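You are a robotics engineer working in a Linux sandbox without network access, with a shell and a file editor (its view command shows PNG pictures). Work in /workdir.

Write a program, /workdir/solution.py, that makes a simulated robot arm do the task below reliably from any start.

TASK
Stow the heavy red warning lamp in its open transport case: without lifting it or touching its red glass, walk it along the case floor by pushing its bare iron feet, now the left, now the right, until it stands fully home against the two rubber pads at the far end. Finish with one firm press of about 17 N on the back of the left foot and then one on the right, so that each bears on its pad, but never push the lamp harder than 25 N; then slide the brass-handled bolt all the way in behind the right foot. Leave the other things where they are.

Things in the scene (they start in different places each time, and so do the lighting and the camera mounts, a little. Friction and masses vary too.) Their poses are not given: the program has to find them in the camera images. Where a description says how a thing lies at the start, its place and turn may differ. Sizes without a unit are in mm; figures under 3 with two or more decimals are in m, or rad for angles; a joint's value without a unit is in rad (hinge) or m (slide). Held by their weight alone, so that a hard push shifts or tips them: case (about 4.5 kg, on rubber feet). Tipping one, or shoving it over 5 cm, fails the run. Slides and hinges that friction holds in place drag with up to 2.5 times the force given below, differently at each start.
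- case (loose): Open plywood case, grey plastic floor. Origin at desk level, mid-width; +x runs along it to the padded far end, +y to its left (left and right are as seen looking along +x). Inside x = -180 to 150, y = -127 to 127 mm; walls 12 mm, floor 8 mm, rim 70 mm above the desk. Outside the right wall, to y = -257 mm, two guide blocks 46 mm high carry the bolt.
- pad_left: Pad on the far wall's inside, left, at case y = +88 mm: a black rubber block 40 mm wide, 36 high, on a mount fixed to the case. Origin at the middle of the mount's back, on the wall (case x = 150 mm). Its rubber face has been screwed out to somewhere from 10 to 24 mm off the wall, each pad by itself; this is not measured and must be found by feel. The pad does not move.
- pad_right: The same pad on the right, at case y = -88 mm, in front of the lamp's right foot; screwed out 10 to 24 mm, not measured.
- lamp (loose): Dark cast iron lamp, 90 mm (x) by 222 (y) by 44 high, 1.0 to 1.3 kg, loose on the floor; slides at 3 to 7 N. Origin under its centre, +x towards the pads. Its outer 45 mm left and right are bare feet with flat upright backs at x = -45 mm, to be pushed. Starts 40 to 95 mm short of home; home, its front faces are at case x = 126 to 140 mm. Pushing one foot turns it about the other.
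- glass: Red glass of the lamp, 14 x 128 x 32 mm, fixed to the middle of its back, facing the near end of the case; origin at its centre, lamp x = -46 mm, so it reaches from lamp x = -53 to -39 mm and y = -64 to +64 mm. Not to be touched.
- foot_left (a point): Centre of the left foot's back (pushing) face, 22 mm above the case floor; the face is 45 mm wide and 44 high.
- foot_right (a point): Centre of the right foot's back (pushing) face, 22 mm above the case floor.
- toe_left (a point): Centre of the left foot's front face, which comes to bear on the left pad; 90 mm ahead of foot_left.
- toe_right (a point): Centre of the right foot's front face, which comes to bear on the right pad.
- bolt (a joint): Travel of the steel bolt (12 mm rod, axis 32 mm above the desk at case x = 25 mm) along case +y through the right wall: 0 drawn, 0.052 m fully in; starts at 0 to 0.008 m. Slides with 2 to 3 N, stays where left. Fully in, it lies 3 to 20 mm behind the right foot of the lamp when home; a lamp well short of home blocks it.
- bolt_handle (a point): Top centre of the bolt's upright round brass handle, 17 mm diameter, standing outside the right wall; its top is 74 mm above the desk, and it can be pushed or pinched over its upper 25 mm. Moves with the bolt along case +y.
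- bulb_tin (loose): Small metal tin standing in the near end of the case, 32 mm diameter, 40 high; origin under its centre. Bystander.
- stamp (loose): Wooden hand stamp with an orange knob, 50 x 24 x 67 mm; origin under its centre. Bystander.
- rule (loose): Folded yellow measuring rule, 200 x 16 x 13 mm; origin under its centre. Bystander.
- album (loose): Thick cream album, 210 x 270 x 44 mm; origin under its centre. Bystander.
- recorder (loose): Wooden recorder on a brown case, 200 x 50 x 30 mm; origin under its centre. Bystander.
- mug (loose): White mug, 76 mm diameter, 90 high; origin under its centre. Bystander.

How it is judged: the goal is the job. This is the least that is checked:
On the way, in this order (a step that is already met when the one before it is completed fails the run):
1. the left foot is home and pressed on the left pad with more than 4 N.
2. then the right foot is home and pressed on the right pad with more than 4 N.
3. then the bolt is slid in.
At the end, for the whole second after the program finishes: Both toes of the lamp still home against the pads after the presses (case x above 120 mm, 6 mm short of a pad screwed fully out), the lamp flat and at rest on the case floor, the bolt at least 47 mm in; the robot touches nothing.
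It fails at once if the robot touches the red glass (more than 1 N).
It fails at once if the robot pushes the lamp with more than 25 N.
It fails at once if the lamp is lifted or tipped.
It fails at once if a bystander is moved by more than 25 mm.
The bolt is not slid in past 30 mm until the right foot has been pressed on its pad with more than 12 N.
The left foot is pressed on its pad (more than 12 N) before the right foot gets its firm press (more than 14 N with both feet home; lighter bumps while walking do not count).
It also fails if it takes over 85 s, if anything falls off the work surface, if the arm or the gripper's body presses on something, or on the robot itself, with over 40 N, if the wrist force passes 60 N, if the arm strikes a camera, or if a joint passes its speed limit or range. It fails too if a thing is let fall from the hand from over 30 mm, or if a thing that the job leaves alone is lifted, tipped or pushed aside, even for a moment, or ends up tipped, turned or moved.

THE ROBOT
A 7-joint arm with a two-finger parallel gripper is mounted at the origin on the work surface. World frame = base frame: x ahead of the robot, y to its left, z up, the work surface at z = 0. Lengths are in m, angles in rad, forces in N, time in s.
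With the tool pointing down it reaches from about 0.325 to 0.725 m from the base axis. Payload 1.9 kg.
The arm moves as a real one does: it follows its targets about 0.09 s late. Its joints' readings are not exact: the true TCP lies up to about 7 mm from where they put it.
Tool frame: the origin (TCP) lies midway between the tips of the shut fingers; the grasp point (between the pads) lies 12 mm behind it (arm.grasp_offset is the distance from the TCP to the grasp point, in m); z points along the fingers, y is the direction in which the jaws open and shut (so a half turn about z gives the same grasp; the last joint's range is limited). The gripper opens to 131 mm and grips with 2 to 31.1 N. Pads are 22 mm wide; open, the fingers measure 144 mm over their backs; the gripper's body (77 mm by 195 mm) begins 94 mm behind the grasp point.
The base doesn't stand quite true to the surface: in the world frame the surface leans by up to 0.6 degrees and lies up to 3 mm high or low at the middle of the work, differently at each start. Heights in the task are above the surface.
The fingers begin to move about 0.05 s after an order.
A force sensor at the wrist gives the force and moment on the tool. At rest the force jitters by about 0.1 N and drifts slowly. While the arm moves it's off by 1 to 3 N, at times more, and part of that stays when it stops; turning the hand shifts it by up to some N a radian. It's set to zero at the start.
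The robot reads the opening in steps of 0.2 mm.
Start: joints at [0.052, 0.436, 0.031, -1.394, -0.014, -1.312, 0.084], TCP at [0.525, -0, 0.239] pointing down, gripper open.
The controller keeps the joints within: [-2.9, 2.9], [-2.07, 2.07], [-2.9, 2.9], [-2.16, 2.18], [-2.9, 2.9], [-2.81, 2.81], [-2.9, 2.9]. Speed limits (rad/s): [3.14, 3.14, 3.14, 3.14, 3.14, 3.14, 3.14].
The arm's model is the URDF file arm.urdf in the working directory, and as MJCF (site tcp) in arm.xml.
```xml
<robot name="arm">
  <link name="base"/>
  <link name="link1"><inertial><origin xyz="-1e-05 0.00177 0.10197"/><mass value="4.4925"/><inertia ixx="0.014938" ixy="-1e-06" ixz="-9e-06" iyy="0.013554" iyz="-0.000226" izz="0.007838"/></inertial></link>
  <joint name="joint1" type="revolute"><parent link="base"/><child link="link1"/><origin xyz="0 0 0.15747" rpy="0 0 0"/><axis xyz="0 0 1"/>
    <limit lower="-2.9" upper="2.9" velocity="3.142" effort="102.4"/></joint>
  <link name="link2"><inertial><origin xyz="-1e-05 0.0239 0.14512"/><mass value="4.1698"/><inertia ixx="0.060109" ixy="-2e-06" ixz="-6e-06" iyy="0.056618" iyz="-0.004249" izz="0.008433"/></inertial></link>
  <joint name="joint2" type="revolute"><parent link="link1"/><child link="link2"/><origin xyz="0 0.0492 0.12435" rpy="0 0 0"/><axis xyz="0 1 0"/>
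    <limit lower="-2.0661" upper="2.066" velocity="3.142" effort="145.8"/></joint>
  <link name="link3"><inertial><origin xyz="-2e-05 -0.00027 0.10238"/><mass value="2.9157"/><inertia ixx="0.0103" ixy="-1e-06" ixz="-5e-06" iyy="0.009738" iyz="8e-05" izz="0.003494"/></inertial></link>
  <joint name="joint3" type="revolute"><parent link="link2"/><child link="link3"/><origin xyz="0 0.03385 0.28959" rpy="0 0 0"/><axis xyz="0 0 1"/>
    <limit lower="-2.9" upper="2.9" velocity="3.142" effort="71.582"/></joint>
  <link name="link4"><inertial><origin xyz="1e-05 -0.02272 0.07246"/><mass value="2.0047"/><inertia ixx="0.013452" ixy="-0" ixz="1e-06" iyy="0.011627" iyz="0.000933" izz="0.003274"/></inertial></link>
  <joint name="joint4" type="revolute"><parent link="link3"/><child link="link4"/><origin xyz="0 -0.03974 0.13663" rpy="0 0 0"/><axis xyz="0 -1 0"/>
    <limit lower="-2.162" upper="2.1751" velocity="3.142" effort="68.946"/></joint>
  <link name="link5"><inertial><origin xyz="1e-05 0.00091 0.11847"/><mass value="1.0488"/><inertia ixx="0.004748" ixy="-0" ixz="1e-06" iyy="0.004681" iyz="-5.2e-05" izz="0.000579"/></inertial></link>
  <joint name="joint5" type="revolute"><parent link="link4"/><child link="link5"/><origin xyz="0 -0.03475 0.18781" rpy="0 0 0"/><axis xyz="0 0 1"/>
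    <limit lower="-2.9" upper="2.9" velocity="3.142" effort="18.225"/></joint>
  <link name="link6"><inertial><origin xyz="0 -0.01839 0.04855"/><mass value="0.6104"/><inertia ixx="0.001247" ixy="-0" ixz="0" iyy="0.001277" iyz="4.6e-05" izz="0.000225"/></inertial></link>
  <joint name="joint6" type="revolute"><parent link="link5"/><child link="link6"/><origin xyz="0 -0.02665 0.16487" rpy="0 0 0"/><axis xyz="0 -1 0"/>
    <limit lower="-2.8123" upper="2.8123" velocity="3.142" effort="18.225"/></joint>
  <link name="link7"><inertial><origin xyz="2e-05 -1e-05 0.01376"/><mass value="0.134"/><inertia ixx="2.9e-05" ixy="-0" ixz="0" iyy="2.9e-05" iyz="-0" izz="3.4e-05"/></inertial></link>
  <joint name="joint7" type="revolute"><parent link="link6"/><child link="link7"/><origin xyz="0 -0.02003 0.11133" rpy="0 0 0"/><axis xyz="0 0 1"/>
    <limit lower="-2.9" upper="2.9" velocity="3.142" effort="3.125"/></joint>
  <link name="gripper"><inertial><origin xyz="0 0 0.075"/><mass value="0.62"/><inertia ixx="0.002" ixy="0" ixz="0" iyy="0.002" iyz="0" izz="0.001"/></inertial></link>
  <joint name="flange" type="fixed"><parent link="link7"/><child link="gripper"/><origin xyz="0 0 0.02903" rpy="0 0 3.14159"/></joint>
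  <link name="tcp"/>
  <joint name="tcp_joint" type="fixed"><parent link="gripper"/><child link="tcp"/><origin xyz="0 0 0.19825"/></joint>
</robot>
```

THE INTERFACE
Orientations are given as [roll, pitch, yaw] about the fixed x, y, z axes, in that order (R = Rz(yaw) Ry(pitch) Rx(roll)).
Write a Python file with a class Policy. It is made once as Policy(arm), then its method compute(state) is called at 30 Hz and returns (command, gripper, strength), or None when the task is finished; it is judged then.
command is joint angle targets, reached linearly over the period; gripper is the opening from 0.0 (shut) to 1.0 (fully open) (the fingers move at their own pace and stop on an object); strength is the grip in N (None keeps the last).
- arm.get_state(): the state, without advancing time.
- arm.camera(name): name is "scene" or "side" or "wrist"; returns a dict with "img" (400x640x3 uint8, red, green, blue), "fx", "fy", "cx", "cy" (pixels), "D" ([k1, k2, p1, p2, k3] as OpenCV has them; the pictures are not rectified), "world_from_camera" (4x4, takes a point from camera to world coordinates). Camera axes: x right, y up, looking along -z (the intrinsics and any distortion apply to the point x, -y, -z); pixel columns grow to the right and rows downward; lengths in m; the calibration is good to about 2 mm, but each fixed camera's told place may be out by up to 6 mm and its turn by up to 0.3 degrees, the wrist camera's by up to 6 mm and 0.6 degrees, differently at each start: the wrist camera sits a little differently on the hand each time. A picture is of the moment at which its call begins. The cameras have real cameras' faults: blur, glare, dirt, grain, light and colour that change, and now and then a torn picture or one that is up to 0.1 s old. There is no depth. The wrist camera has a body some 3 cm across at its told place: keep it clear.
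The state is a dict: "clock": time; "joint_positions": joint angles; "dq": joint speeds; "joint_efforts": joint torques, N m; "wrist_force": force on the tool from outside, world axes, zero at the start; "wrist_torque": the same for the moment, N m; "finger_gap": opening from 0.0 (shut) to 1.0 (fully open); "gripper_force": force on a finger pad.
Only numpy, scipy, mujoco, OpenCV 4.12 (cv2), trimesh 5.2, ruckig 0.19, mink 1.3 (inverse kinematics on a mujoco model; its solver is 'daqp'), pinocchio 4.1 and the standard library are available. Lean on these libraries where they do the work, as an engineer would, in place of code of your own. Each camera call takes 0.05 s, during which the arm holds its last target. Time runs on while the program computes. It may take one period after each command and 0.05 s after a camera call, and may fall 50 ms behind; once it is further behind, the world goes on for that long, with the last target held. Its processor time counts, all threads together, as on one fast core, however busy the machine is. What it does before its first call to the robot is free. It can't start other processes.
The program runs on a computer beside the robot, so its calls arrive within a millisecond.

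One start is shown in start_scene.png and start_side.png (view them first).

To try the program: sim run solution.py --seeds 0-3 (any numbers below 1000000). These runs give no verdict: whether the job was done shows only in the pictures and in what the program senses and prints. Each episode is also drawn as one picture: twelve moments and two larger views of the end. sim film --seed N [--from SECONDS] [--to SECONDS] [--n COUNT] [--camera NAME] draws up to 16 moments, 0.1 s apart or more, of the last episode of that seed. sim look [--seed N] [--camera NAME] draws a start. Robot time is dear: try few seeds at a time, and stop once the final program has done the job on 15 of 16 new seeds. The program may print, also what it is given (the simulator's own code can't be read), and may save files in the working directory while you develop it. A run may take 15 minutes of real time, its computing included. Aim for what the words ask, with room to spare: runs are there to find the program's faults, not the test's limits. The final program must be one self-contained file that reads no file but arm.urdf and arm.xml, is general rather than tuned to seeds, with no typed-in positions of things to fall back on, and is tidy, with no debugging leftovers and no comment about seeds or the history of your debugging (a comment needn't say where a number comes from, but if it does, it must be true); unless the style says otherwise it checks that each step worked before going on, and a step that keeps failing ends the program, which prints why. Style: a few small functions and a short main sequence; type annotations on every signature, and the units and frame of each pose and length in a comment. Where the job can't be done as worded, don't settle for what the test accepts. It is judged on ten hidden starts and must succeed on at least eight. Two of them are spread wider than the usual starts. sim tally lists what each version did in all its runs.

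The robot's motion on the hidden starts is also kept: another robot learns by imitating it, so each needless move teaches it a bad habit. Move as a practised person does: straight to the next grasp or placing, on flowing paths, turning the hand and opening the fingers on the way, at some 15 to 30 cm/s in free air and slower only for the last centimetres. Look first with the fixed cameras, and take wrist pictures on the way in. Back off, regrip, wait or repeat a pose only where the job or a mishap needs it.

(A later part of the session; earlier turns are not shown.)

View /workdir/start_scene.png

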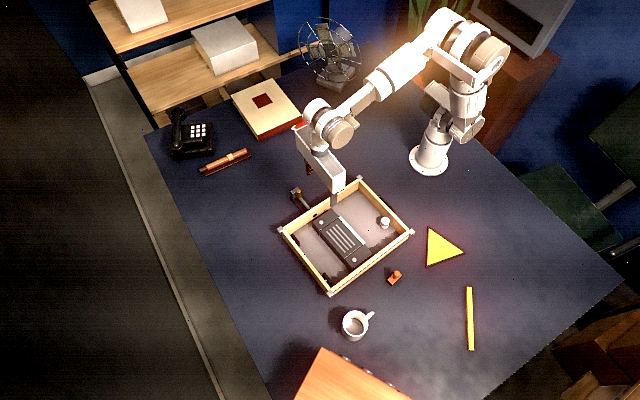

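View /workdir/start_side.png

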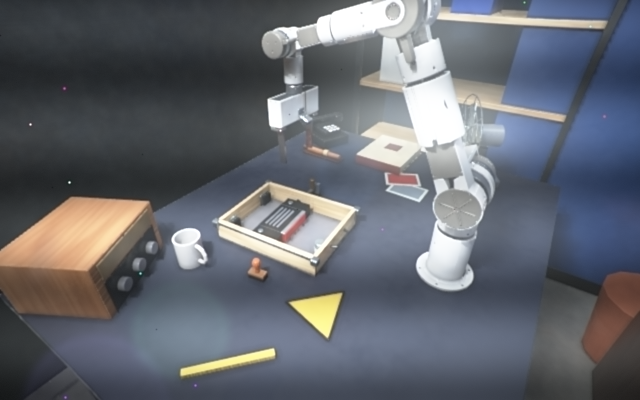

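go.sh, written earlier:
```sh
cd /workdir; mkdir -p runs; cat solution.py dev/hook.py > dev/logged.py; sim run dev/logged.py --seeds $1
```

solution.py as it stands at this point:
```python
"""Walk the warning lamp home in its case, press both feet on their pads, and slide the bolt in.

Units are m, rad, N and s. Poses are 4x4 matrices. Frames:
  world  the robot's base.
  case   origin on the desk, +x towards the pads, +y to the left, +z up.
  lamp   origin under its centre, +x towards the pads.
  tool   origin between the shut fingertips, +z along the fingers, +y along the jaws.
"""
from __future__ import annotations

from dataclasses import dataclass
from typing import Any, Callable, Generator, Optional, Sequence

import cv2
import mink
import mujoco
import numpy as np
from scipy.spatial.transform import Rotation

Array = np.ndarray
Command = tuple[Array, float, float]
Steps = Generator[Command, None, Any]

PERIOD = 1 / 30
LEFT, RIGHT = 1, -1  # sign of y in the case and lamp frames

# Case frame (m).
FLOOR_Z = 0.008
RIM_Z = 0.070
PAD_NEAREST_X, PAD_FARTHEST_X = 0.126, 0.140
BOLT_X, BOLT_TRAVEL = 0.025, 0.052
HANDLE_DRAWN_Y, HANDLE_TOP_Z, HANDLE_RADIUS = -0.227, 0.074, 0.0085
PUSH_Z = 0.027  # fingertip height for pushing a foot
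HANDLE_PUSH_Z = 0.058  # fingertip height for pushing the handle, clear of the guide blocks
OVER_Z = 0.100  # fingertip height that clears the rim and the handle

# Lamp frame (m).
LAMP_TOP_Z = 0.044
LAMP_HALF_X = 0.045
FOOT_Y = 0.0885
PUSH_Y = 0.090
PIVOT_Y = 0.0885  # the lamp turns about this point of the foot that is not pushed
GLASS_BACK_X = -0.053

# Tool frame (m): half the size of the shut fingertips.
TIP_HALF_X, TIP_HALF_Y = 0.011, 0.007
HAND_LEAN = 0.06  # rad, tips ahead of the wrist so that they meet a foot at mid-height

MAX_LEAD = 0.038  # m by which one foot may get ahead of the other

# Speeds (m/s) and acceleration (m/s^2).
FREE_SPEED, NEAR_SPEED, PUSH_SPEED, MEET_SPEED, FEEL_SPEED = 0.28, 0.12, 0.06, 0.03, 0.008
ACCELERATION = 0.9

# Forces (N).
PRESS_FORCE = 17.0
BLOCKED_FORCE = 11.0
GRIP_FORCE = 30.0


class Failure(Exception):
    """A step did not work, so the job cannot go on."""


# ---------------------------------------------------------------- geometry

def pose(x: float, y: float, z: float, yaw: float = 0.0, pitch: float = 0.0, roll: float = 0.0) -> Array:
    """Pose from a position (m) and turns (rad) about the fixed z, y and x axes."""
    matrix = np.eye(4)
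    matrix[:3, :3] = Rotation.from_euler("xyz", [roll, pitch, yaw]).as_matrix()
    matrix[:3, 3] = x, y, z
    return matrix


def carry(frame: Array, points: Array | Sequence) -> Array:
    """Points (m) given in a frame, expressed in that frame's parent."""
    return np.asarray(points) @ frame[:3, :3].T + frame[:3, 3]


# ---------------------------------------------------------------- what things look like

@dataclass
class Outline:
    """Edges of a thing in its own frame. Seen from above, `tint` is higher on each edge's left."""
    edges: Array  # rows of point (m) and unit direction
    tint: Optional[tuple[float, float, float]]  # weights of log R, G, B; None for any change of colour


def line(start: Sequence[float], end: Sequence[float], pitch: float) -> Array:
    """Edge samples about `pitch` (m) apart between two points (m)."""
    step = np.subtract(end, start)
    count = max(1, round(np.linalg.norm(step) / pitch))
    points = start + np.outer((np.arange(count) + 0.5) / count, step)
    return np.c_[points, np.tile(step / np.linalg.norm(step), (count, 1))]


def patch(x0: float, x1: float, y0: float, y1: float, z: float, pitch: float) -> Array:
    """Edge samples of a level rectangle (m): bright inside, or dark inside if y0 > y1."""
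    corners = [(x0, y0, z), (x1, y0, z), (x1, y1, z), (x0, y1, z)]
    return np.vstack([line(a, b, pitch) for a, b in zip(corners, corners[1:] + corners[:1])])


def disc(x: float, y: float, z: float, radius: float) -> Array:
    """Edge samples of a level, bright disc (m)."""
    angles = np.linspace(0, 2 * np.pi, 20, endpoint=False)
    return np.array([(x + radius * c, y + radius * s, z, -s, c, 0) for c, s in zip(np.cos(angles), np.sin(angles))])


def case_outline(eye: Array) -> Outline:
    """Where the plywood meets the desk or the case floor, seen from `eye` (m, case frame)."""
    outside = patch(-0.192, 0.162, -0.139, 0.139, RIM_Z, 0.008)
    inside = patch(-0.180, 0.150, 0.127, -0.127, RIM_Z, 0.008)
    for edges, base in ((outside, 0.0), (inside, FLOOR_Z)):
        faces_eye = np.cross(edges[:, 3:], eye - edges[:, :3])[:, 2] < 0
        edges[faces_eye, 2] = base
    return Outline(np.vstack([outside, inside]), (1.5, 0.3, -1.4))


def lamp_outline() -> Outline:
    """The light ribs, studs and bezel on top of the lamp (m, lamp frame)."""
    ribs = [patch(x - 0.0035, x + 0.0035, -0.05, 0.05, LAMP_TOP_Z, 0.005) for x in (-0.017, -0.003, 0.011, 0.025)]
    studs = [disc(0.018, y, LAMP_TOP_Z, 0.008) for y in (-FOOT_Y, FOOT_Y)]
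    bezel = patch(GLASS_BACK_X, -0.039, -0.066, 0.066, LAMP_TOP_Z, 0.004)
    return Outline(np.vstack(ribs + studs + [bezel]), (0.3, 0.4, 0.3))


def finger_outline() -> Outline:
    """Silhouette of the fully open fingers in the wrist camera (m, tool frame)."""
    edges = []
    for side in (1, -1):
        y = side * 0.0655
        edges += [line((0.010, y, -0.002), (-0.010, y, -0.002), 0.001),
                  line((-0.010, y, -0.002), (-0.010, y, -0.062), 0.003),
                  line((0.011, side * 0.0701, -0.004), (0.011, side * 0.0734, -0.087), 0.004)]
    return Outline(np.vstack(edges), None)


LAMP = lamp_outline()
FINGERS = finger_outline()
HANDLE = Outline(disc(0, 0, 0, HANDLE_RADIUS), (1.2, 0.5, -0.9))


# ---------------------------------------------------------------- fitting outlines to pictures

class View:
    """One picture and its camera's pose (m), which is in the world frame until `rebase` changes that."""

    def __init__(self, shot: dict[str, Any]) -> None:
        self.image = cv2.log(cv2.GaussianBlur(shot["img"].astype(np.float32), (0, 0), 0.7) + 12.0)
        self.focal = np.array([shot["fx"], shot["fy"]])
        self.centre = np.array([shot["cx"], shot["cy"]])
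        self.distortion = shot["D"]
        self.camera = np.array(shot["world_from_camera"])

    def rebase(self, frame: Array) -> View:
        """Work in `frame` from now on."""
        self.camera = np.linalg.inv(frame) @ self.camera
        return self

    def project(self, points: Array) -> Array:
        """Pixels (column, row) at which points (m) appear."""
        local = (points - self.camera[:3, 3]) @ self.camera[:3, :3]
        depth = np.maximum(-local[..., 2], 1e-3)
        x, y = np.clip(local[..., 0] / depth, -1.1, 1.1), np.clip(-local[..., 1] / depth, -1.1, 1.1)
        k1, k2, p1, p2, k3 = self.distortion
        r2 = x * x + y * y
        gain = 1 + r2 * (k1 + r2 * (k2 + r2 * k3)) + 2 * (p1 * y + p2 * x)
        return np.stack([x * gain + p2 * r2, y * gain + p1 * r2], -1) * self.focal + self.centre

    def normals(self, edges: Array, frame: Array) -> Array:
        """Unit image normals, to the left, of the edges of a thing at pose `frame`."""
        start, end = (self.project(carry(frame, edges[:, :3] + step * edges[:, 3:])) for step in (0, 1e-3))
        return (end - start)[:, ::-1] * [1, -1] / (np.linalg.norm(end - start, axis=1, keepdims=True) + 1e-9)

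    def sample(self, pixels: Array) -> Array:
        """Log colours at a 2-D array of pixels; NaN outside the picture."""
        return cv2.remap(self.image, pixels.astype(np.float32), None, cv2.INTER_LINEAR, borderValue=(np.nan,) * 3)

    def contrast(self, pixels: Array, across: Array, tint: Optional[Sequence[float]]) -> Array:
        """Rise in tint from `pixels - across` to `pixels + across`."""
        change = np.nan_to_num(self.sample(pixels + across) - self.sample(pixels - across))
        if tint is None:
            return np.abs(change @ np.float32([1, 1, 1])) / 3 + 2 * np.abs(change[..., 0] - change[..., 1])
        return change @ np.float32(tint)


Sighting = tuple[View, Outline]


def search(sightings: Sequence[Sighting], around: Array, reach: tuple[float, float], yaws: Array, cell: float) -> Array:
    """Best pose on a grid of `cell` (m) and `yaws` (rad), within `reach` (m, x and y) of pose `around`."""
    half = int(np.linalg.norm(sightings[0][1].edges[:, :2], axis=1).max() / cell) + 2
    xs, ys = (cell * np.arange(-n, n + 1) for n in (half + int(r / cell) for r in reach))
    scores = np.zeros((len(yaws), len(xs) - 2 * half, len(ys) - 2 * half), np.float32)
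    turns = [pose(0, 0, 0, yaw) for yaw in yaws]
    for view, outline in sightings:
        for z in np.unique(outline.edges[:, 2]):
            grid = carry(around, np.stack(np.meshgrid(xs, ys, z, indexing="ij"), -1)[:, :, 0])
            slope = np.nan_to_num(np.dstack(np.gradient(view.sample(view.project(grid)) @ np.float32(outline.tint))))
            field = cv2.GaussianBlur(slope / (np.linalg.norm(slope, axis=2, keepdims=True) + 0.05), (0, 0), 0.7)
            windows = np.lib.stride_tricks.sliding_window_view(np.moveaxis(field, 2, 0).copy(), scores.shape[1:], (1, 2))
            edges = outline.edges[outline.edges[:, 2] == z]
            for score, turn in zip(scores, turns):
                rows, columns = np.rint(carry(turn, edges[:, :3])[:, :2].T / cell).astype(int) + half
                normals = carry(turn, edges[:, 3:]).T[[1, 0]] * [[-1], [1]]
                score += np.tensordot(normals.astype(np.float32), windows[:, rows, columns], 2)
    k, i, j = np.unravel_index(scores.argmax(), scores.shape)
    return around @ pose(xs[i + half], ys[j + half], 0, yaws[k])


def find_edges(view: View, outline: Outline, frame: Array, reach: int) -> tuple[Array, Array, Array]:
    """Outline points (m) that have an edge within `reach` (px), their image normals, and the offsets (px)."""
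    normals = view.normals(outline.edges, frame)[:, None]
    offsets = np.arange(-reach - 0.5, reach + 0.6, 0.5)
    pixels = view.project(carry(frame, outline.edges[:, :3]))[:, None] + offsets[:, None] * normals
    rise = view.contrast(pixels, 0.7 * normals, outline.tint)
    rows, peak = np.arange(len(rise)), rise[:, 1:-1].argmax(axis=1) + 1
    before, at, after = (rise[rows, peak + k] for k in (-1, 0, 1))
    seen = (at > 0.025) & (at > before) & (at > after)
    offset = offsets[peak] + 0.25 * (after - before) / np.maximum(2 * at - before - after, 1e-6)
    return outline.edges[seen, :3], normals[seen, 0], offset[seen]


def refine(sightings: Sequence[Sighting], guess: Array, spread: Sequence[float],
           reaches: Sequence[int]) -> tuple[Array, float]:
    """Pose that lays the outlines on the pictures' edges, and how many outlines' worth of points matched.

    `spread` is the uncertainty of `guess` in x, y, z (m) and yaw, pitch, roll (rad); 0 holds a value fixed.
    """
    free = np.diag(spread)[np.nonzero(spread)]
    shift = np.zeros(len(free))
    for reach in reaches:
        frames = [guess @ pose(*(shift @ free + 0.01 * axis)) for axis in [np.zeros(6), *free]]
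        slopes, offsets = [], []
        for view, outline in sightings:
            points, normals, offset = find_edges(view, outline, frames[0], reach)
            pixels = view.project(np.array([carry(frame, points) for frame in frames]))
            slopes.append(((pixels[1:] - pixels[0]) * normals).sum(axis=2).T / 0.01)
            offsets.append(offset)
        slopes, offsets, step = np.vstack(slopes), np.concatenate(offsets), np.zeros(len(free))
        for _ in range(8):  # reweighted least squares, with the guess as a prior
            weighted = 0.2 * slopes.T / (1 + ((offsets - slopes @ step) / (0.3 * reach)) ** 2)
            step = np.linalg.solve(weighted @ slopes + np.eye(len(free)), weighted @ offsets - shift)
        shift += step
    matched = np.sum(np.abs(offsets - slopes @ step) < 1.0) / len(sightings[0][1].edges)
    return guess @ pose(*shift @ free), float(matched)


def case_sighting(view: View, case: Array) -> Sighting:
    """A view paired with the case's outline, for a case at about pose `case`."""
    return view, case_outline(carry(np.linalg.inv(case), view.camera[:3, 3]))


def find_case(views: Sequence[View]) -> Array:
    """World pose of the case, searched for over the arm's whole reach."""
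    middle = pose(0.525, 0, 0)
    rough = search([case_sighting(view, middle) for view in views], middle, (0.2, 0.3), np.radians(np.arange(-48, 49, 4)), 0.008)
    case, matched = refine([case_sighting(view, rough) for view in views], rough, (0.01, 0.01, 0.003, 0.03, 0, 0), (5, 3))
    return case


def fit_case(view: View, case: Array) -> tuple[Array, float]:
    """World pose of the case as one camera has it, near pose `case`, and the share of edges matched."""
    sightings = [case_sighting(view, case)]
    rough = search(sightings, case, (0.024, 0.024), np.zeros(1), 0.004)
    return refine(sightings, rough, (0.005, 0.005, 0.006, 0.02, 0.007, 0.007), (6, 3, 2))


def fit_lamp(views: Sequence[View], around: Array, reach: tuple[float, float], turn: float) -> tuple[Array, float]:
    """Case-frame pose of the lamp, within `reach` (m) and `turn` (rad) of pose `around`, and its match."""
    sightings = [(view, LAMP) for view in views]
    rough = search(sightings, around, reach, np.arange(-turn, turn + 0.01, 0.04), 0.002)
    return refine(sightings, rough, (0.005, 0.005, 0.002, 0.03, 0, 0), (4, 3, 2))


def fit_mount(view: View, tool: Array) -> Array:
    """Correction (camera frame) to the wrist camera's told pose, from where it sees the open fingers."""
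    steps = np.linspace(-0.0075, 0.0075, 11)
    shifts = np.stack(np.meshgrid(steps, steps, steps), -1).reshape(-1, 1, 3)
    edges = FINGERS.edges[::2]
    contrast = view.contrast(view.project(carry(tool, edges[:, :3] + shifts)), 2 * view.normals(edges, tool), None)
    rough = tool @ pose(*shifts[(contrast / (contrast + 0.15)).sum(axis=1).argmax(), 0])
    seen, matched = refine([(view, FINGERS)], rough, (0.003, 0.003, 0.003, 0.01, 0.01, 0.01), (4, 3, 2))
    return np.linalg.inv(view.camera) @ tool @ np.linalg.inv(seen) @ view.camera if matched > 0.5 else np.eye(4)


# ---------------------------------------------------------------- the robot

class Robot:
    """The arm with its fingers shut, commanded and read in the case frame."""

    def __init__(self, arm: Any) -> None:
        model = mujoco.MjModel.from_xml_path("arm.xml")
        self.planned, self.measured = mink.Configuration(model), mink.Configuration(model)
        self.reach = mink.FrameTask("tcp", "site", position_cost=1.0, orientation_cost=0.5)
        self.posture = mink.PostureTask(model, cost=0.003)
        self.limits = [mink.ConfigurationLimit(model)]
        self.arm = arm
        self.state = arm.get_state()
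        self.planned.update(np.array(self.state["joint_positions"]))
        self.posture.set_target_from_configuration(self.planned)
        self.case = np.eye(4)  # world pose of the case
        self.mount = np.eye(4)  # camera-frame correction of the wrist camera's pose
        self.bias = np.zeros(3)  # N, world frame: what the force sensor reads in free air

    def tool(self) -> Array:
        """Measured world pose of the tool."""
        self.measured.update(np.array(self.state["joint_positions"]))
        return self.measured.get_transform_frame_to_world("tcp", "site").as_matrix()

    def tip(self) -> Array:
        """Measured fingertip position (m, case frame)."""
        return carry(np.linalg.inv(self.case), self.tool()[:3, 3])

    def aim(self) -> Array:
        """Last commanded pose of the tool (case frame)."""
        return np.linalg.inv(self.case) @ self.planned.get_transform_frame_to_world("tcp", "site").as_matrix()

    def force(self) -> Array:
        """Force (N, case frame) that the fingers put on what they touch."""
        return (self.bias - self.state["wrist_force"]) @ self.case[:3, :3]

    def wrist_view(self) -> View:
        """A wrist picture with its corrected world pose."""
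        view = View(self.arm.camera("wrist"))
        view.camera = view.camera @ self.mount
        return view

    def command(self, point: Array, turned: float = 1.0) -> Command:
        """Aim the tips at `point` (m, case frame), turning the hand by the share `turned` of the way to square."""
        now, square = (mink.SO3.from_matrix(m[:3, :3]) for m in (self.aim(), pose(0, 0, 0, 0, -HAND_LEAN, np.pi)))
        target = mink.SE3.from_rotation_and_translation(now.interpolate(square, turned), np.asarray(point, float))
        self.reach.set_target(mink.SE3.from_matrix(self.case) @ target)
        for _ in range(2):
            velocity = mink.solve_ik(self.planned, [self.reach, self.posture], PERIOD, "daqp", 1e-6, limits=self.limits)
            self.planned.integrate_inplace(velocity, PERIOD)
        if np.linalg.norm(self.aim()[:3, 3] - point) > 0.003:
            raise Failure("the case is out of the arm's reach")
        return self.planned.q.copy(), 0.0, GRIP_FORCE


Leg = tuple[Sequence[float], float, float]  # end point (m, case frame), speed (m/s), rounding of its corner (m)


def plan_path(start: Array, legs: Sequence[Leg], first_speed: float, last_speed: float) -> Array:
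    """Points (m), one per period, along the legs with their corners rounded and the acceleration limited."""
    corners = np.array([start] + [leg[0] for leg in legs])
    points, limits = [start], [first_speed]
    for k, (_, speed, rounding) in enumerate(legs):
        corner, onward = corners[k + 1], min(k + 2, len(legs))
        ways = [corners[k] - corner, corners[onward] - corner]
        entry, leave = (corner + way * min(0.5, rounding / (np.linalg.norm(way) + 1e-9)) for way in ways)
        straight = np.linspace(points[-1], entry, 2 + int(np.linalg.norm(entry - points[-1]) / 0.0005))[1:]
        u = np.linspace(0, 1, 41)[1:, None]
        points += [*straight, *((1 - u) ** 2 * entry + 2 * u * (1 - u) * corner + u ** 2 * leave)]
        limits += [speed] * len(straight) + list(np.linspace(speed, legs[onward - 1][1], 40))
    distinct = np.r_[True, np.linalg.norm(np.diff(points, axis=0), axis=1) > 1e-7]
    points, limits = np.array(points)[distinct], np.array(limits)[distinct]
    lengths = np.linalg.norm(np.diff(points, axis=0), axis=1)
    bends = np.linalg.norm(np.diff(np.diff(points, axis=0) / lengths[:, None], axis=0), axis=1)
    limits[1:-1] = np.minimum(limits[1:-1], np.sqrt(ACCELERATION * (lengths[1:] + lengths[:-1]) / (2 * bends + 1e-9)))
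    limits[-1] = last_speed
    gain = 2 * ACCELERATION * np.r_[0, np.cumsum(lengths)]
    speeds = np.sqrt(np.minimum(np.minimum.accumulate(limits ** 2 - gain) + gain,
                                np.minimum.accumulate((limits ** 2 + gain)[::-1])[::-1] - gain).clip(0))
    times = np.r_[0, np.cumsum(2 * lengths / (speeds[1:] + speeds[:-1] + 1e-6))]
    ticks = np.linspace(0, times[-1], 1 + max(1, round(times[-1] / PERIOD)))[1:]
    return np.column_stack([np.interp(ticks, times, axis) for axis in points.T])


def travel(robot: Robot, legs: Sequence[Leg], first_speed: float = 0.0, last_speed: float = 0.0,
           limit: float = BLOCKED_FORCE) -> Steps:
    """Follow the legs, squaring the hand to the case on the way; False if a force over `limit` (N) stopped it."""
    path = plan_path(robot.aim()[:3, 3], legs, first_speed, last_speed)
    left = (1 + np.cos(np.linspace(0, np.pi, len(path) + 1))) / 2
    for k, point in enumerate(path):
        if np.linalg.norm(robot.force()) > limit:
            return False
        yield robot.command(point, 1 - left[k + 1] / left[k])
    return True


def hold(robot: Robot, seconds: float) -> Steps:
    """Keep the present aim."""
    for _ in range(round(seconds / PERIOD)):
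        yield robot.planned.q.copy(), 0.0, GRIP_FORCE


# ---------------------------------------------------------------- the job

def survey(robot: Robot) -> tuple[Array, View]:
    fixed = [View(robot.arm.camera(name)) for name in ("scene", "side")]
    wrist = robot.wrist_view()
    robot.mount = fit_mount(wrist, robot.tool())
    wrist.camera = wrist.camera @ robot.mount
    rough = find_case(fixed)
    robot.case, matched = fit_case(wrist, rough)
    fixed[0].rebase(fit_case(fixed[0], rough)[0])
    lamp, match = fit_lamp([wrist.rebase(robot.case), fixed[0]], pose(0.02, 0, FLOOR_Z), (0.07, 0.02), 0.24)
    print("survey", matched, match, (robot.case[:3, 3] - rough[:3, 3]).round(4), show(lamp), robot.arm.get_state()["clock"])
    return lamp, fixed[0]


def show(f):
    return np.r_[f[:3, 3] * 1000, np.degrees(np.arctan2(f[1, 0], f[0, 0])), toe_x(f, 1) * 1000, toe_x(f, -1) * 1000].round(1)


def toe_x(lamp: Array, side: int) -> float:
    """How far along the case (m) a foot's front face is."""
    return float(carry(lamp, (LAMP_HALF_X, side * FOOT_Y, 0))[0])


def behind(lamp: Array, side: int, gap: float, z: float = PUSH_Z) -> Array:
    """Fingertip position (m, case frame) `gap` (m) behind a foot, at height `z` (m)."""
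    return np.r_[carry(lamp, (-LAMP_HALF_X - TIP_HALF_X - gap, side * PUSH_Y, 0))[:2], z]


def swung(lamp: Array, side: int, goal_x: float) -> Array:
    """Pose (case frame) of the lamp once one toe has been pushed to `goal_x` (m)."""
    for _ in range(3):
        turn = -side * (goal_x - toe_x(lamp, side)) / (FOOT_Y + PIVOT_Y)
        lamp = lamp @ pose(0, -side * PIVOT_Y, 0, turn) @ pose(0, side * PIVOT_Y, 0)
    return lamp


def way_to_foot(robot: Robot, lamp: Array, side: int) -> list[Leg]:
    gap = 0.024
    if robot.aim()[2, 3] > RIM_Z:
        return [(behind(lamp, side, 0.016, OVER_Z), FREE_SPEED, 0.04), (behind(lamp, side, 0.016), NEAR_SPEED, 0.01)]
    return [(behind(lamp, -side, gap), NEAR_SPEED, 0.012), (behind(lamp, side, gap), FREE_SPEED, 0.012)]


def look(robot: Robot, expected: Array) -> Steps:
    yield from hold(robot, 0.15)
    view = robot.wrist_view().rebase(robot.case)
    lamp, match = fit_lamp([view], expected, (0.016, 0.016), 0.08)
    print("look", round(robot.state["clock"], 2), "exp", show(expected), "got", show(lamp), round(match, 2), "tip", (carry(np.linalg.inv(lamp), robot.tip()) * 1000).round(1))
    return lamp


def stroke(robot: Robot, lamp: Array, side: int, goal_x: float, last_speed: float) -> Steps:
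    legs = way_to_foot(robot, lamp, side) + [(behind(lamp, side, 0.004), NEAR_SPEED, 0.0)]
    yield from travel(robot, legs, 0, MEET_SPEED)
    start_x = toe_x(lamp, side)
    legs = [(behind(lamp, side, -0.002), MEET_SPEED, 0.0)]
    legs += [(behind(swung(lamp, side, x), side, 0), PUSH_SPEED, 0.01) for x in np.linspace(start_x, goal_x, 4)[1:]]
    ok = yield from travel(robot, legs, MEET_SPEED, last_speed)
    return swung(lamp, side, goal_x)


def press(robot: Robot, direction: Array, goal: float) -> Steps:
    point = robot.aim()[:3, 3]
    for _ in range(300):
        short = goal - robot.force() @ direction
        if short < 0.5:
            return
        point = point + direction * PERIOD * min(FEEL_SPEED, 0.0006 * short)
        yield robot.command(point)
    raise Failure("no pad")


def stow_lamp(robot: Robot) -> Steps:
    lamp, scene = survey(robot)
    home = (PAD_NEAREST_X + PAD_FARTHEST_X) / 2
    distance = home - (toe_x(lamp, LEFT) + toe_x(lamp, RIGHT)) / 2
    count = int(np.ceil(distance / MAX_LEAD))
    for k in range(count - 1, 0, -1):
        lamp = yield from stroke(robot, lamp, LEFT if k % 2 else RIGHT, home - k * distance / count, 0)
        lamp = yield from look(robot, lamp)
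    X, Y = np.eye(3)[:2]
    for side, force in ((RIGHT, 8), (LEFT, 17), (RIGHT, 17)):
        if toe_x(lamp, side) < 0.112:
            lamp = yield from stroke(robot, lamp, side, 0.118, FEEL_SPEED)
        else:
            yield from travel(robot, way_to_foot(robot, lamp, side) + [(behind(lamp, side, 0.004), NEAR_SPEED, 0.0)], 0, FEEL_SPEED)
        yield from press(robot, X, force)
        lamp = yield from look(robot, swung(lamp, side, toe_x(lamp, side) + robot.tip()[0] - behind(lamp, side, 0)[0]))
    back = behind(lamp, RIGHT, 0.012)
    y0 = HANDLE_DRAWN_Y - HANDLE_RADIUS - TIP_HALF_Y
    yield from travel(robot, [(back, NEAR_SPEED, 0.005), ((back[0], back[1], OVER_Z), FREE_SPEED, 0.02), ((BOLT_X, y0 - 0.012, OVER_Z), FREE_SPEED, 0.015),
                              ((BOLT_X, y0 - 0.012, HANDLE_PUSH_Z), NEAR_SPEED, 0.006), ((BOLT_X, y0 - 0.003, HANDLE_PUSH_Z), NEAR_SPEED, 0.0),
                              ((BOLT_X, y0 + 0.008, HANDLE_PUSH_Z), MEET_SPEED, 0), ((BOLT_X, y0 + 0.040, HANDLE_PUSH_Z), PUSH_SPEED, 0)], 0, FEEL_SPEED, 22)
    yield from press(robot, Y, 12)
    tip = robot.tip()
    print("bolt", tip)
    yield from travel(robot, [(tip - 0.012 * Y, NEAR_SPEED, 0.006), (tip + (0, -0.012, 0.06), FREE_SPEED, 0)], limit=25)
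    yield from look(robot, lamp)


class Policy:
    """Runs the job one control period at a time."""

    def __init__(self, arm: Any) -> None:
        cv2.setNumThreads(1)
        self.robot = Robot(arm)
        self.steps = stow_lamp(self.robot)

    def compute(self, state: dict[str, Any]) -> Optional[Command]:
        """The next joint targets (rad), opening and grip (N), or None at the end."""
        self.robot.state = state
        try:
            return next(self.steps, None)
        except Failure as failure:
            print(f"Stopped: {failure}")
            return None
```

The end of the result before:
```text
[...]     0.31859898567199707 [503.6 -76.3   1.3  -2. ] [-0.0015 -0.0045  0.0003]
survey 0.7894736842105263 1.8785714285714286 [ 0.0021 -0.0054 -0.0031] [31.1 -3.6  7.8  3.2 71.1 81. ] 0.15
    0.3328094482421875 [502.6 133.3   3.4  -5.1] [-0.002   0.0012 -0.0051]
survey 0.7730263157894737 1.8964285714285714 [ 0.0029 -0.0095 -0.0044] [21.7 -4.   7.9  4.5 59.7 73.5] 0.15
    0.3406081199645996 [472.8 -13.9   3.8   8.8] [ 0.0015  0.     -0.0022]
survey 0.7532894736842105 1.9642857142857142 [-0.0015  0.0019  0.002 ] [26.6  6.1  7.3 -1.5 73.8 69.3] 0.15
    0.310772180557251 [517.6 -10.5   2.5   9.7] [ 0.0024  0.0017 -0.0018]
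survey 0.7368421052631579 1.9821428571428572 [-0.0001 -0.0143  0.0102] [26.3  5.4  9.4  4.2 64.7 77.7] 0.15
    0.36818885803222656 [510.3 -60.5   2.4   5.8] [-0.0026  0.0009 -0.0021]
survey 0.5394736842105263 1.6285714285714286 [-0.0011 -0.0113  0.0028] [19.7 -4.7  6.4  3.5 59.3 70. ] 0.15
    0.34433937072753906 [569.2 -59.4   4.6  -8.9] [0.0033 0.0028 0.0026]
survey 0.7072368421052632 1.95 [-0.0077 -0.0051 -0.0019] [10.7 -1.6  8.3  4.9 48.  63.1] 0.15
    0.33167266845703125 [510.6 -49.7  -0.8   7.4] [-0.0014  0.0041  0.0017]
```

```bash
cd /workdir; cat > dev/t4.py <<'E'
import pickle,glob,sys,time,numpy as np,io,contextlib
sys.path.insert(0,'.')
from solution import *
TIN=Outline(disc(0,0,0,.016),(.3,.4,.3))
out=[]
for f in sorted(glob.glob('data/cap*.pkl')):
    d=pickle.load(open(f,'rb'))
    class A:
        def camera(s,n): return d[n]
        def get_state(s): return d['state']
    r=Robot(A())
    with contextlib.redirect_stdout(io.StringIO()): survey(r)
    v=r.wrist_view().rebase(r.case)
    h=search([(v,HANDLE)],pose(.025,-.22,.074),(.006,.03),np.zeros(1),.001);h,m=refine([(v,HANDLE)],h,(.003,.003,0,0,0,0),(3,2))
    t=search([(v,TIN)],pose(-.14,0,.048),(.03,.11),np.zeros(1),.002);t,mt=refine([(v,TIN)],t,(.003,.003,0,0,0,0),(3,2))
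    print(show(h)[:2],m,show(t)[:2],mt)
    g=np.stack(np.meshgrid(np.arange(.17,-.2,-.001),np.arange(.15,-.29,-.001),.048,indexing='ij'),-1)[:,:,0]
    out.append(cv2.remap(d['wrist']['img'],v.project(g).astype(np.float32),None,1)[:,:,::-1])
cv2.imwrite('pics/a.png',np.vstack([np.hstack(out[i:i+4]) for i in range(0,12,4)]))
E
python dev/t4.py
```

View /workdir/pics/a.png

```text
[  24.1 -219. ] 0.8 [-155.6   28. ] 0.85
[  26.1 -220.7] 0.8 [-155.7  -84.7] 0.95
[  24.1 -217.7] 0.6 [-154.3  -68.5] 0.85
[  24.5 -218.5] 1.0 [-154.3  -50. ] 0.95
[  25.1 -218.7] 0.8 [-154.3    7.9] 0.95
[  25. -214.] 0.85 [-155.8    1.5] 1.0
[  24.4 -220. ] 0.9 [-155.9  -78.3] 1.0
[  25.1 -218.1] 0.7 [-133.5  -53.4] 0.55
[  24.8 -220.2] 0.8 [-154.9   44.2] 1.0
[  24.5 -222.9] 0.7 [-156.1  -10.3] 0.9
[  24. -217.] 0.75 [-156.3   82.1] 1.0
[  24.5 -216.4] 0.7 [-155.9  -27.9] 0.45
```

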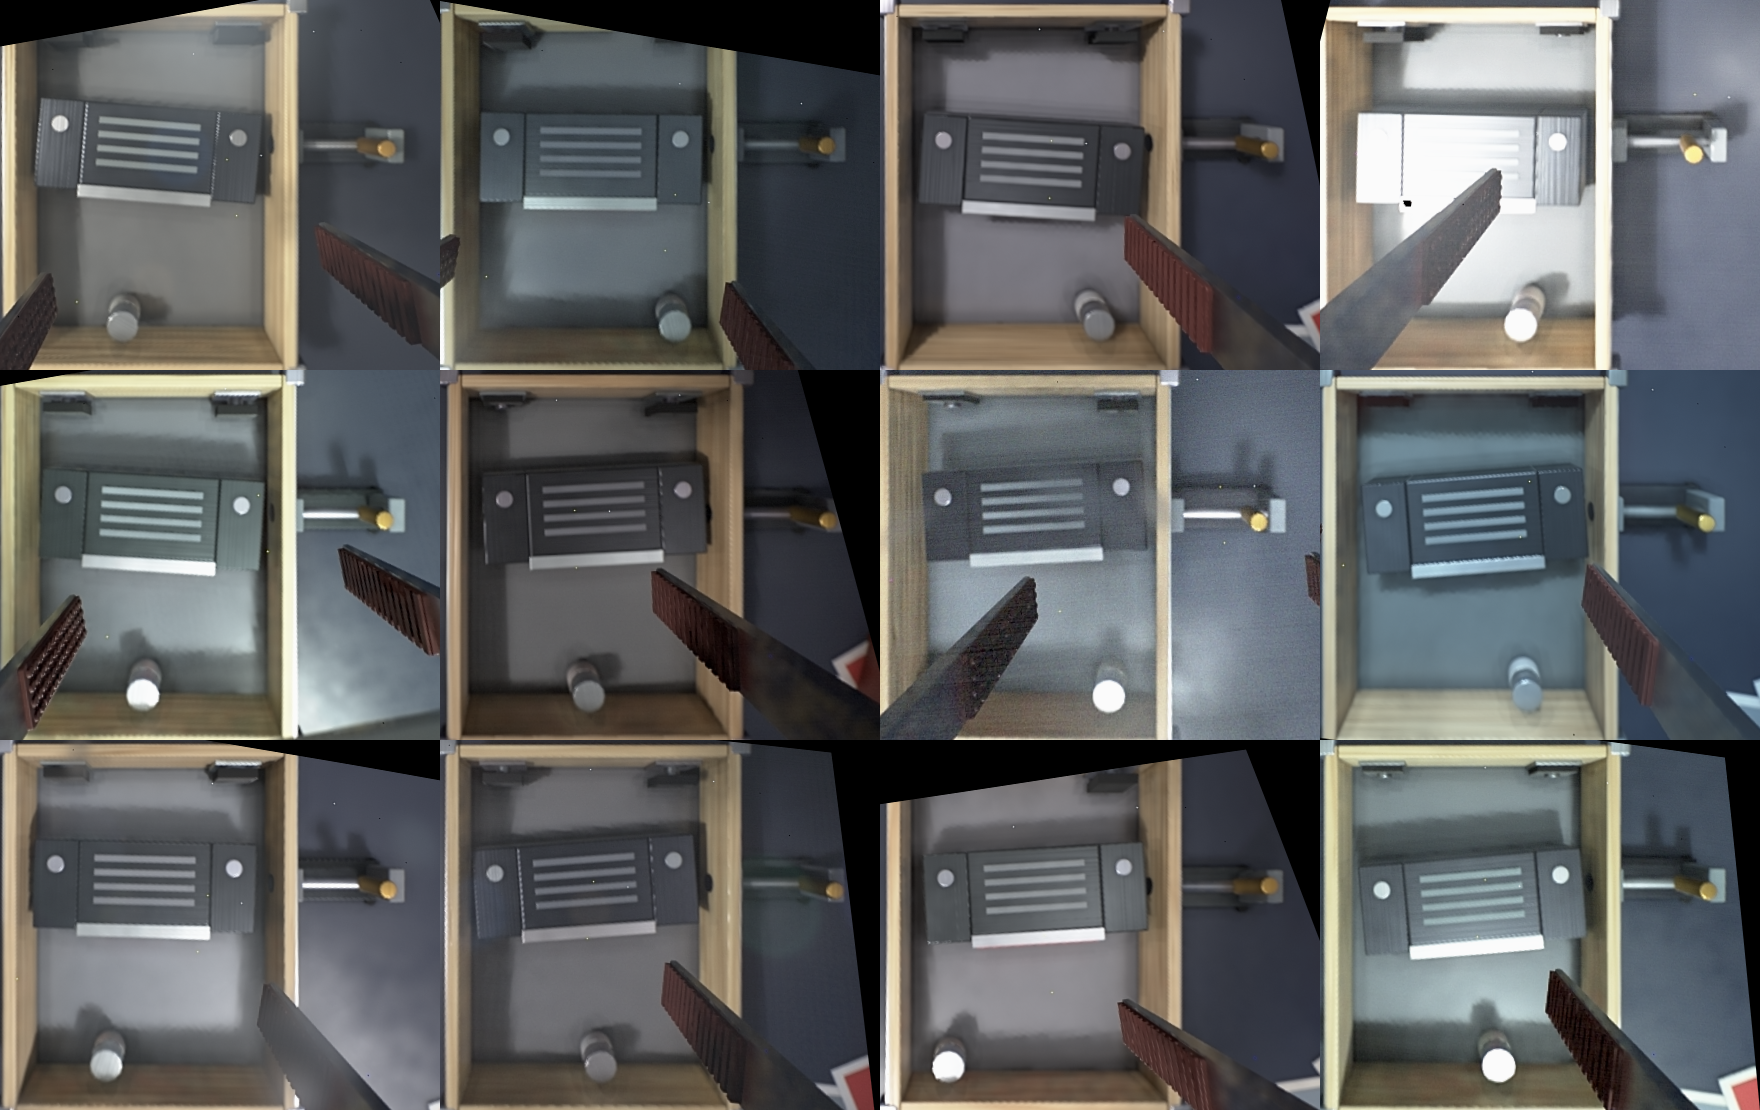

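```bash
cd /workdir; sed -i 's/= -0.227, 0.074/= -0.222, 0.074/' solution.py; cat > dev/plot.py <<'E'
import pickle,sys,cv2,numpy as np
def plot(f):
    L=pickle.load(open(f,'rb'))['log'];t=L[:,0];W=1900
    P=[('aim x,y,z / tip',np.c_[L[:,1:4],L[:,4:7]]*1000,-250,150,50),('aim-tip',(L[:,1:4]-L[:,4:7])*1000,-6,6,2),('force',L[:,7:10],-6,26,2),('speed',np.r_[0,np.linalg.norm(np.diff(L[:,4:7],axis=0),axis=1)/np.diff(t)][:,None]*1000,0,350,50)]
    out=[]
    for (n,Y,a,b,s),H in zip(P,(300,260,450,200)):
        im=np.full((H,W,3),255,np.uint8)
        for v in np.arange(a,b,s): y=int(H-(v-a)/(b-a)*H);cv2.line(im,(0,y),(W,y),(220,)*3);cv2.putText(im,str(v),(0,y),0,.4,(0,0,0))
        for v in range(int(t[-1])+1): x=int(v/t[-1]*W);cv2.line(im,(x,0),(x,H),(220,)*3);cv2.putText(im,str(v),(x,12),0,.4,(0,0,0))
        for k in range(Y.shape[1]): cv2.polylines(im,[np.c_[t/t[-1]*W,H-(Y[:,k]-a)/(b-a)*H].astype(np.int32)],0,[(0,0,255),(0,160,0),(255,0,0)][k%3],1,16)
        cv2.putText(im,n,(60,30),0,.6,(0,0,0));im[-1]=0;out.append(im)
    cv2.imwrite('pics/a.png',np.vstack(out))
plot(sys.argv[1])
E
bash dev/go.sh 0; python dev/plot.py runs/*.pkl
```

View /workdir/pics/a.png

```text
seed 0: ran (30.61 s, 0.09 s of it while the program computed)
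  peaks (forces smoothed over 0.04 s; joint_speed as a share of its limit): {'wrist_N': 22.71, 'joint_speed': 0.22}
  printed:
    survey 0.569078947368421 1.0285714285714285 [ 0.0077 -0.0055  0.0032] [17.6  2.3  8.2 -0.3 63.1 62.1] 0.2417
    look 3.14 exp [ 35.4   0.4   8.2 -12.   97.8  61.1] got [ 30.   -0.5   9.8 -17.   98.9  47.1] 0.66 tip [-58.   87.3  17.2]
    look 11.76 exp [ 71.5  -3.    9.8  10.2 100.1 131.5] got [ 64.5  -4.4  10.4  15.4  84.4 131.3] 0.5 tip [-57.2 -82.5  16.4]
    look 18.98 exp [ 85.2  -1.3  10.4   1.7 127.5 132.9] got [ 81.7  -1.7  10.8  -0.9 128.1 125.4] 0.75 tip [-56.3  84.3  16.1]
    look 19.16 exp [ 8.290e+01 -1.700e+00  1.080e+01 -1.000e-01  1.281e+02  1.278e+02] got [ 81.7  -1.8  10.5  -1.  128.2 125.2] 0.73 tip [-56.4  84.3  16.3]
    Stopped: no pad
    /workdir/runs/463_161.pkl
seed 0 drawn, picture: /workdir/pics/film_13_0.png
1 run
```

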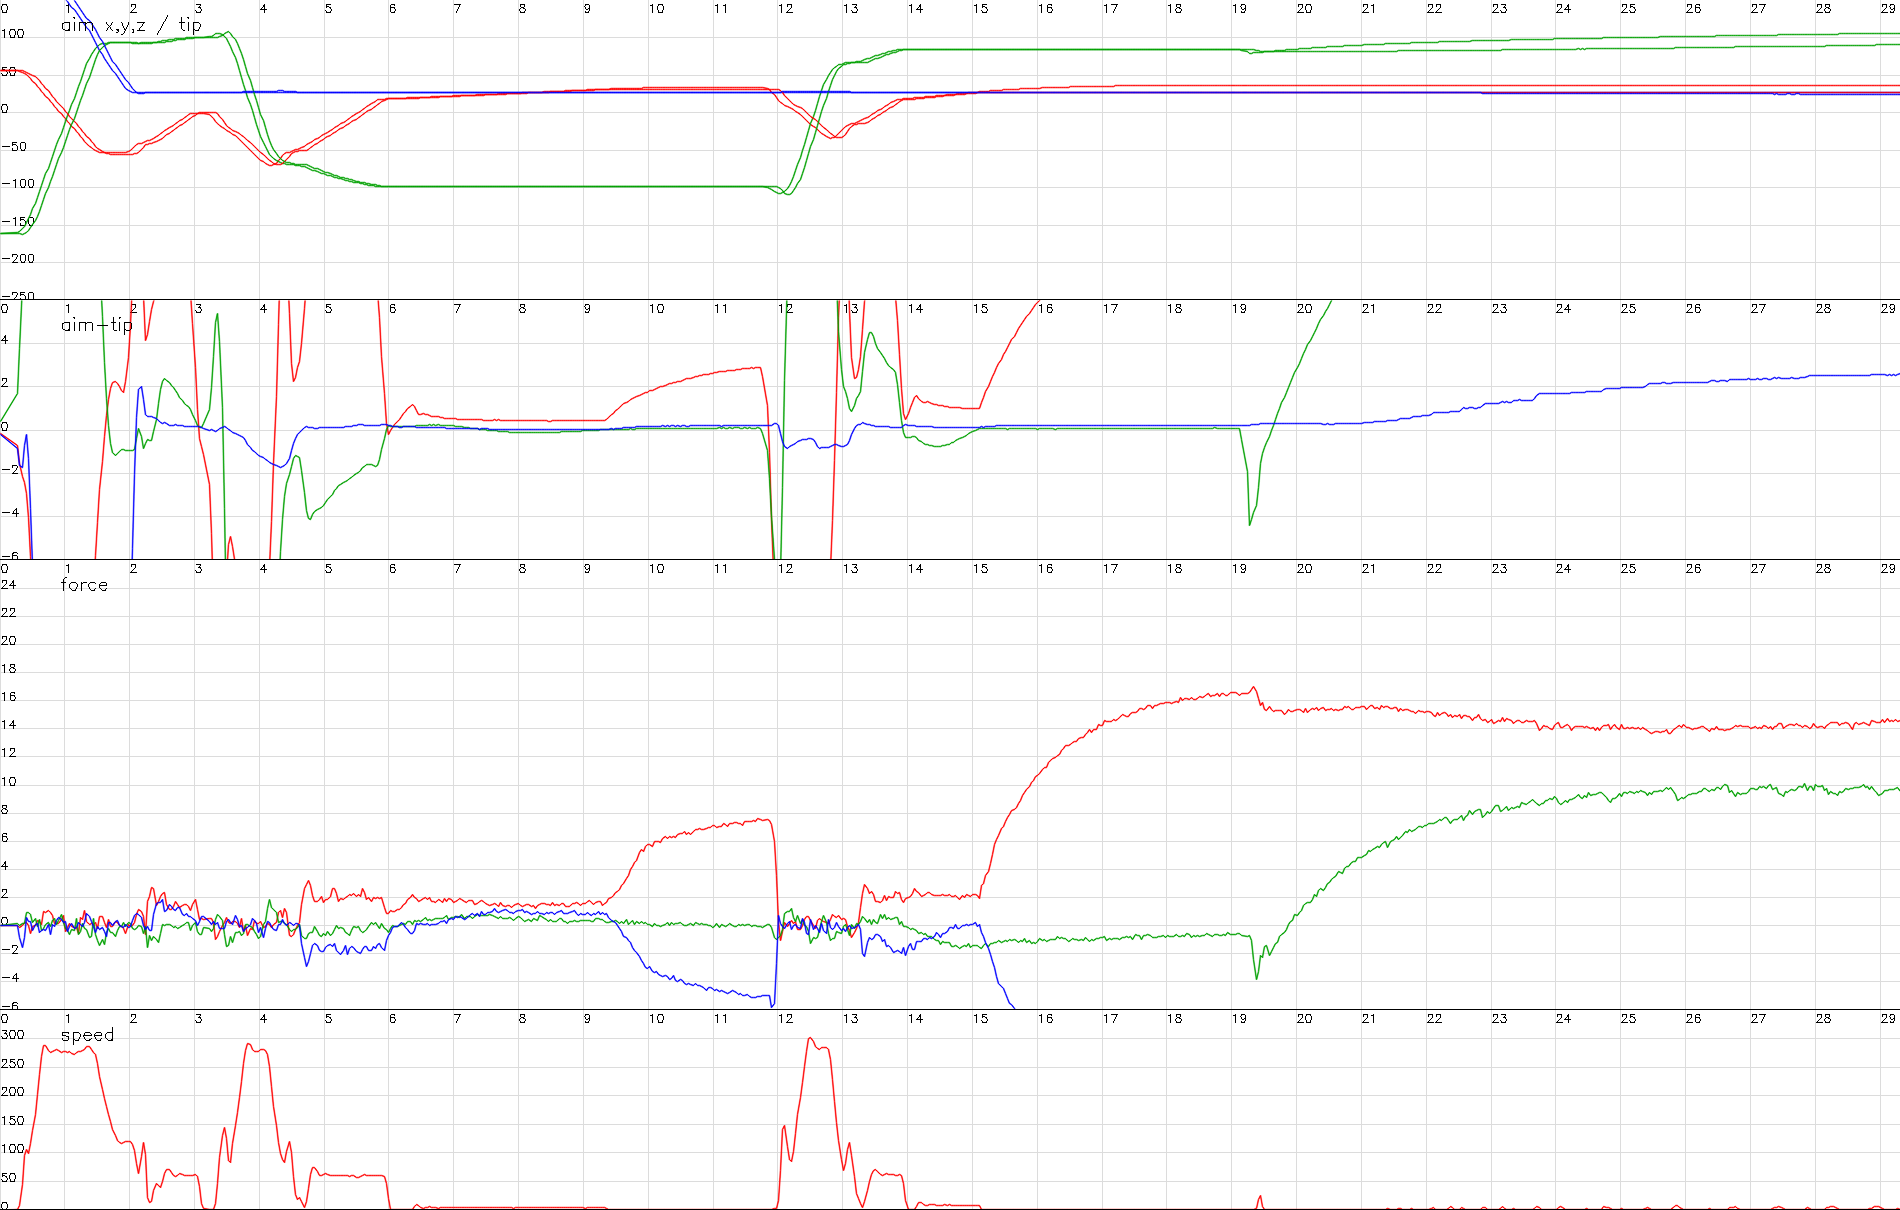

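```bash
cd /workdir; cat > dev/k.py <<'E'
import pickle,numpy as np,mujoco,sys
np.set_printoptions(precision=3,suppress=True,linewidth=200)
d=pickle.load(open('runs/463_161.pkl','rb'));L=d['log']
m=mujoco.MjModel.from_xml_path('arm.xml');dd=mujoco.MjData(m)
for t in (3.1,11.6,15.0,15.2,15.5,16,17,19,25):
    r=L[np.searchsorted(L[:,0],t)];dd.qpos[:]=r[13:20];mujoco.mj_forward(m,dd);J=np.zeros((3,7));mujoco.mj_jacSite(m,dd,J,None,0)
    tau=J.T@d['case'][:3,:3]@r[7:10];e=r[20:27]-r[13:20]
    print(t,r[4:7]*1000,(r[1:4]-r[4:7])*1000,r[7:10],'\n     tau',tau,'e',e*1000,'K',(tau/e).round(0))
print(L[-1,13:20])
E
python dev/k.py
```

View /workdir/pics/film_13_0.png

```text
3.1 [ 0.104 99.887 26.906] [-0.779  0.122  0.111] [ 0.502 -0.65   0.654] 
     tau [-0.429 -0.352 -0.522  0.201 -0.213  0.026  0.   ] e [ 0.64  -0.577  0.302 -0.513  0.131 -1.409 -0.036] K [ -671.   611. -1727.  -393. -1627.   -19.    -0.]
11.6 [ 31.124 -99.083  26.849] [2.858 0.089 0.189] [ 7.5   -0.02  -5.081] 
     tau [-0.435  0.701  0.302  3.111 -0.387  2.4    0.   ] e [-0.51   0.889  0.077  1.941 -1.147  5.486  0.619] K [ 853.  789. 3915. 1603.  337.  437.    0.]
15.0 [25.604 83.562 26.919] [ 0.998 -0.072  0.113] [ 2.244 -1.43   0.064] 
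     tau [-1.236 -0.321 -1.269  0.697 -0.597  0.391  0.   ] e [-1.31   1.101  0.459  2.758 -0.548 -1.498 -0.695] K [  944.  -291. -2764.   253.  1089.  -261.    -0.]
15.2 [26.435 83.415 26.884] [1.766 0.074 0.148] [ 3.567 -1.303 -1.167] 
     tau [-1.492  0.05  -1.372  1.055 -0.724  0.775 -0.   ] e [-1.498  1.354  0.363  3.183 -1.044  0.144 -0.725] K [  996.    37. -3776.   331.   693.  5380.     0.]
15.5 [26.565 83.423 26.837] [3.639 0.066 0.195] [ 7.411 -1.079 -4.817] 
     tau [-2.302  1.191 -1.743  2.027 -1.116  1.87   0.   ] e [-1.975  1.852 -0.271  3.653 -2.554  4.556 -0.677] K [1166.  643. 6427.  555.  437.  410.   -0.]
16 [26.642 83.445 26.819] [5.9   0.045 0.213] [10.662 -1.153 -8.247] 
     tau [-3.117  2.374 -2.172  2.682 -1.492  2.76   0.   ] e [-2.584  2.526 -1.023  4.281 -4.323  9.834 -0.701] K [1206.  940. 2124.  626.  345.  281.   -0.]
17 [26.712 83.421 26.826] [8.345 0.069 0.206] [ 14.222  -0.857 -12.029] 
     tau [-3.823  3.635 -2.434  3.508 -1.838  3.817  0.   ] e [-3.225  3.259 -1.761  4.939 -6.23  15.641 -0.731] K [1186. 1115. 1382.  710.  295.  244.   -0.]
19 [26.774 83.409 26.835] [9.76  0.08  0.197] [ 16.573  -0.649 -14.331] 
     tau [-4.283  4.359 -2.618  4.112 -2.075  4.526  0.   ] e [-3.542  3.637 -2.218  5.214 -7.363 19.149 -0.743] K [1209. 1198. 1181.  789.  282.  236.   -0.]
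25 [26.856 85.407 25.119] [ 9.093 14.395  1.943] [ 14.275   9.203 -10.247] 
     tau [ 1.088  1.322  2.87   7.014 -0.062  5.698 -0.   ] e [ 4.889  1.026  6.6   10.794  3.026 25.372 -2.074] K [ 222. 1289.  435.  650.  -21.  225.    0.]
[ 0.589  0.725 -0.025 -1.582 -0.034 -0.825  0.592]
```

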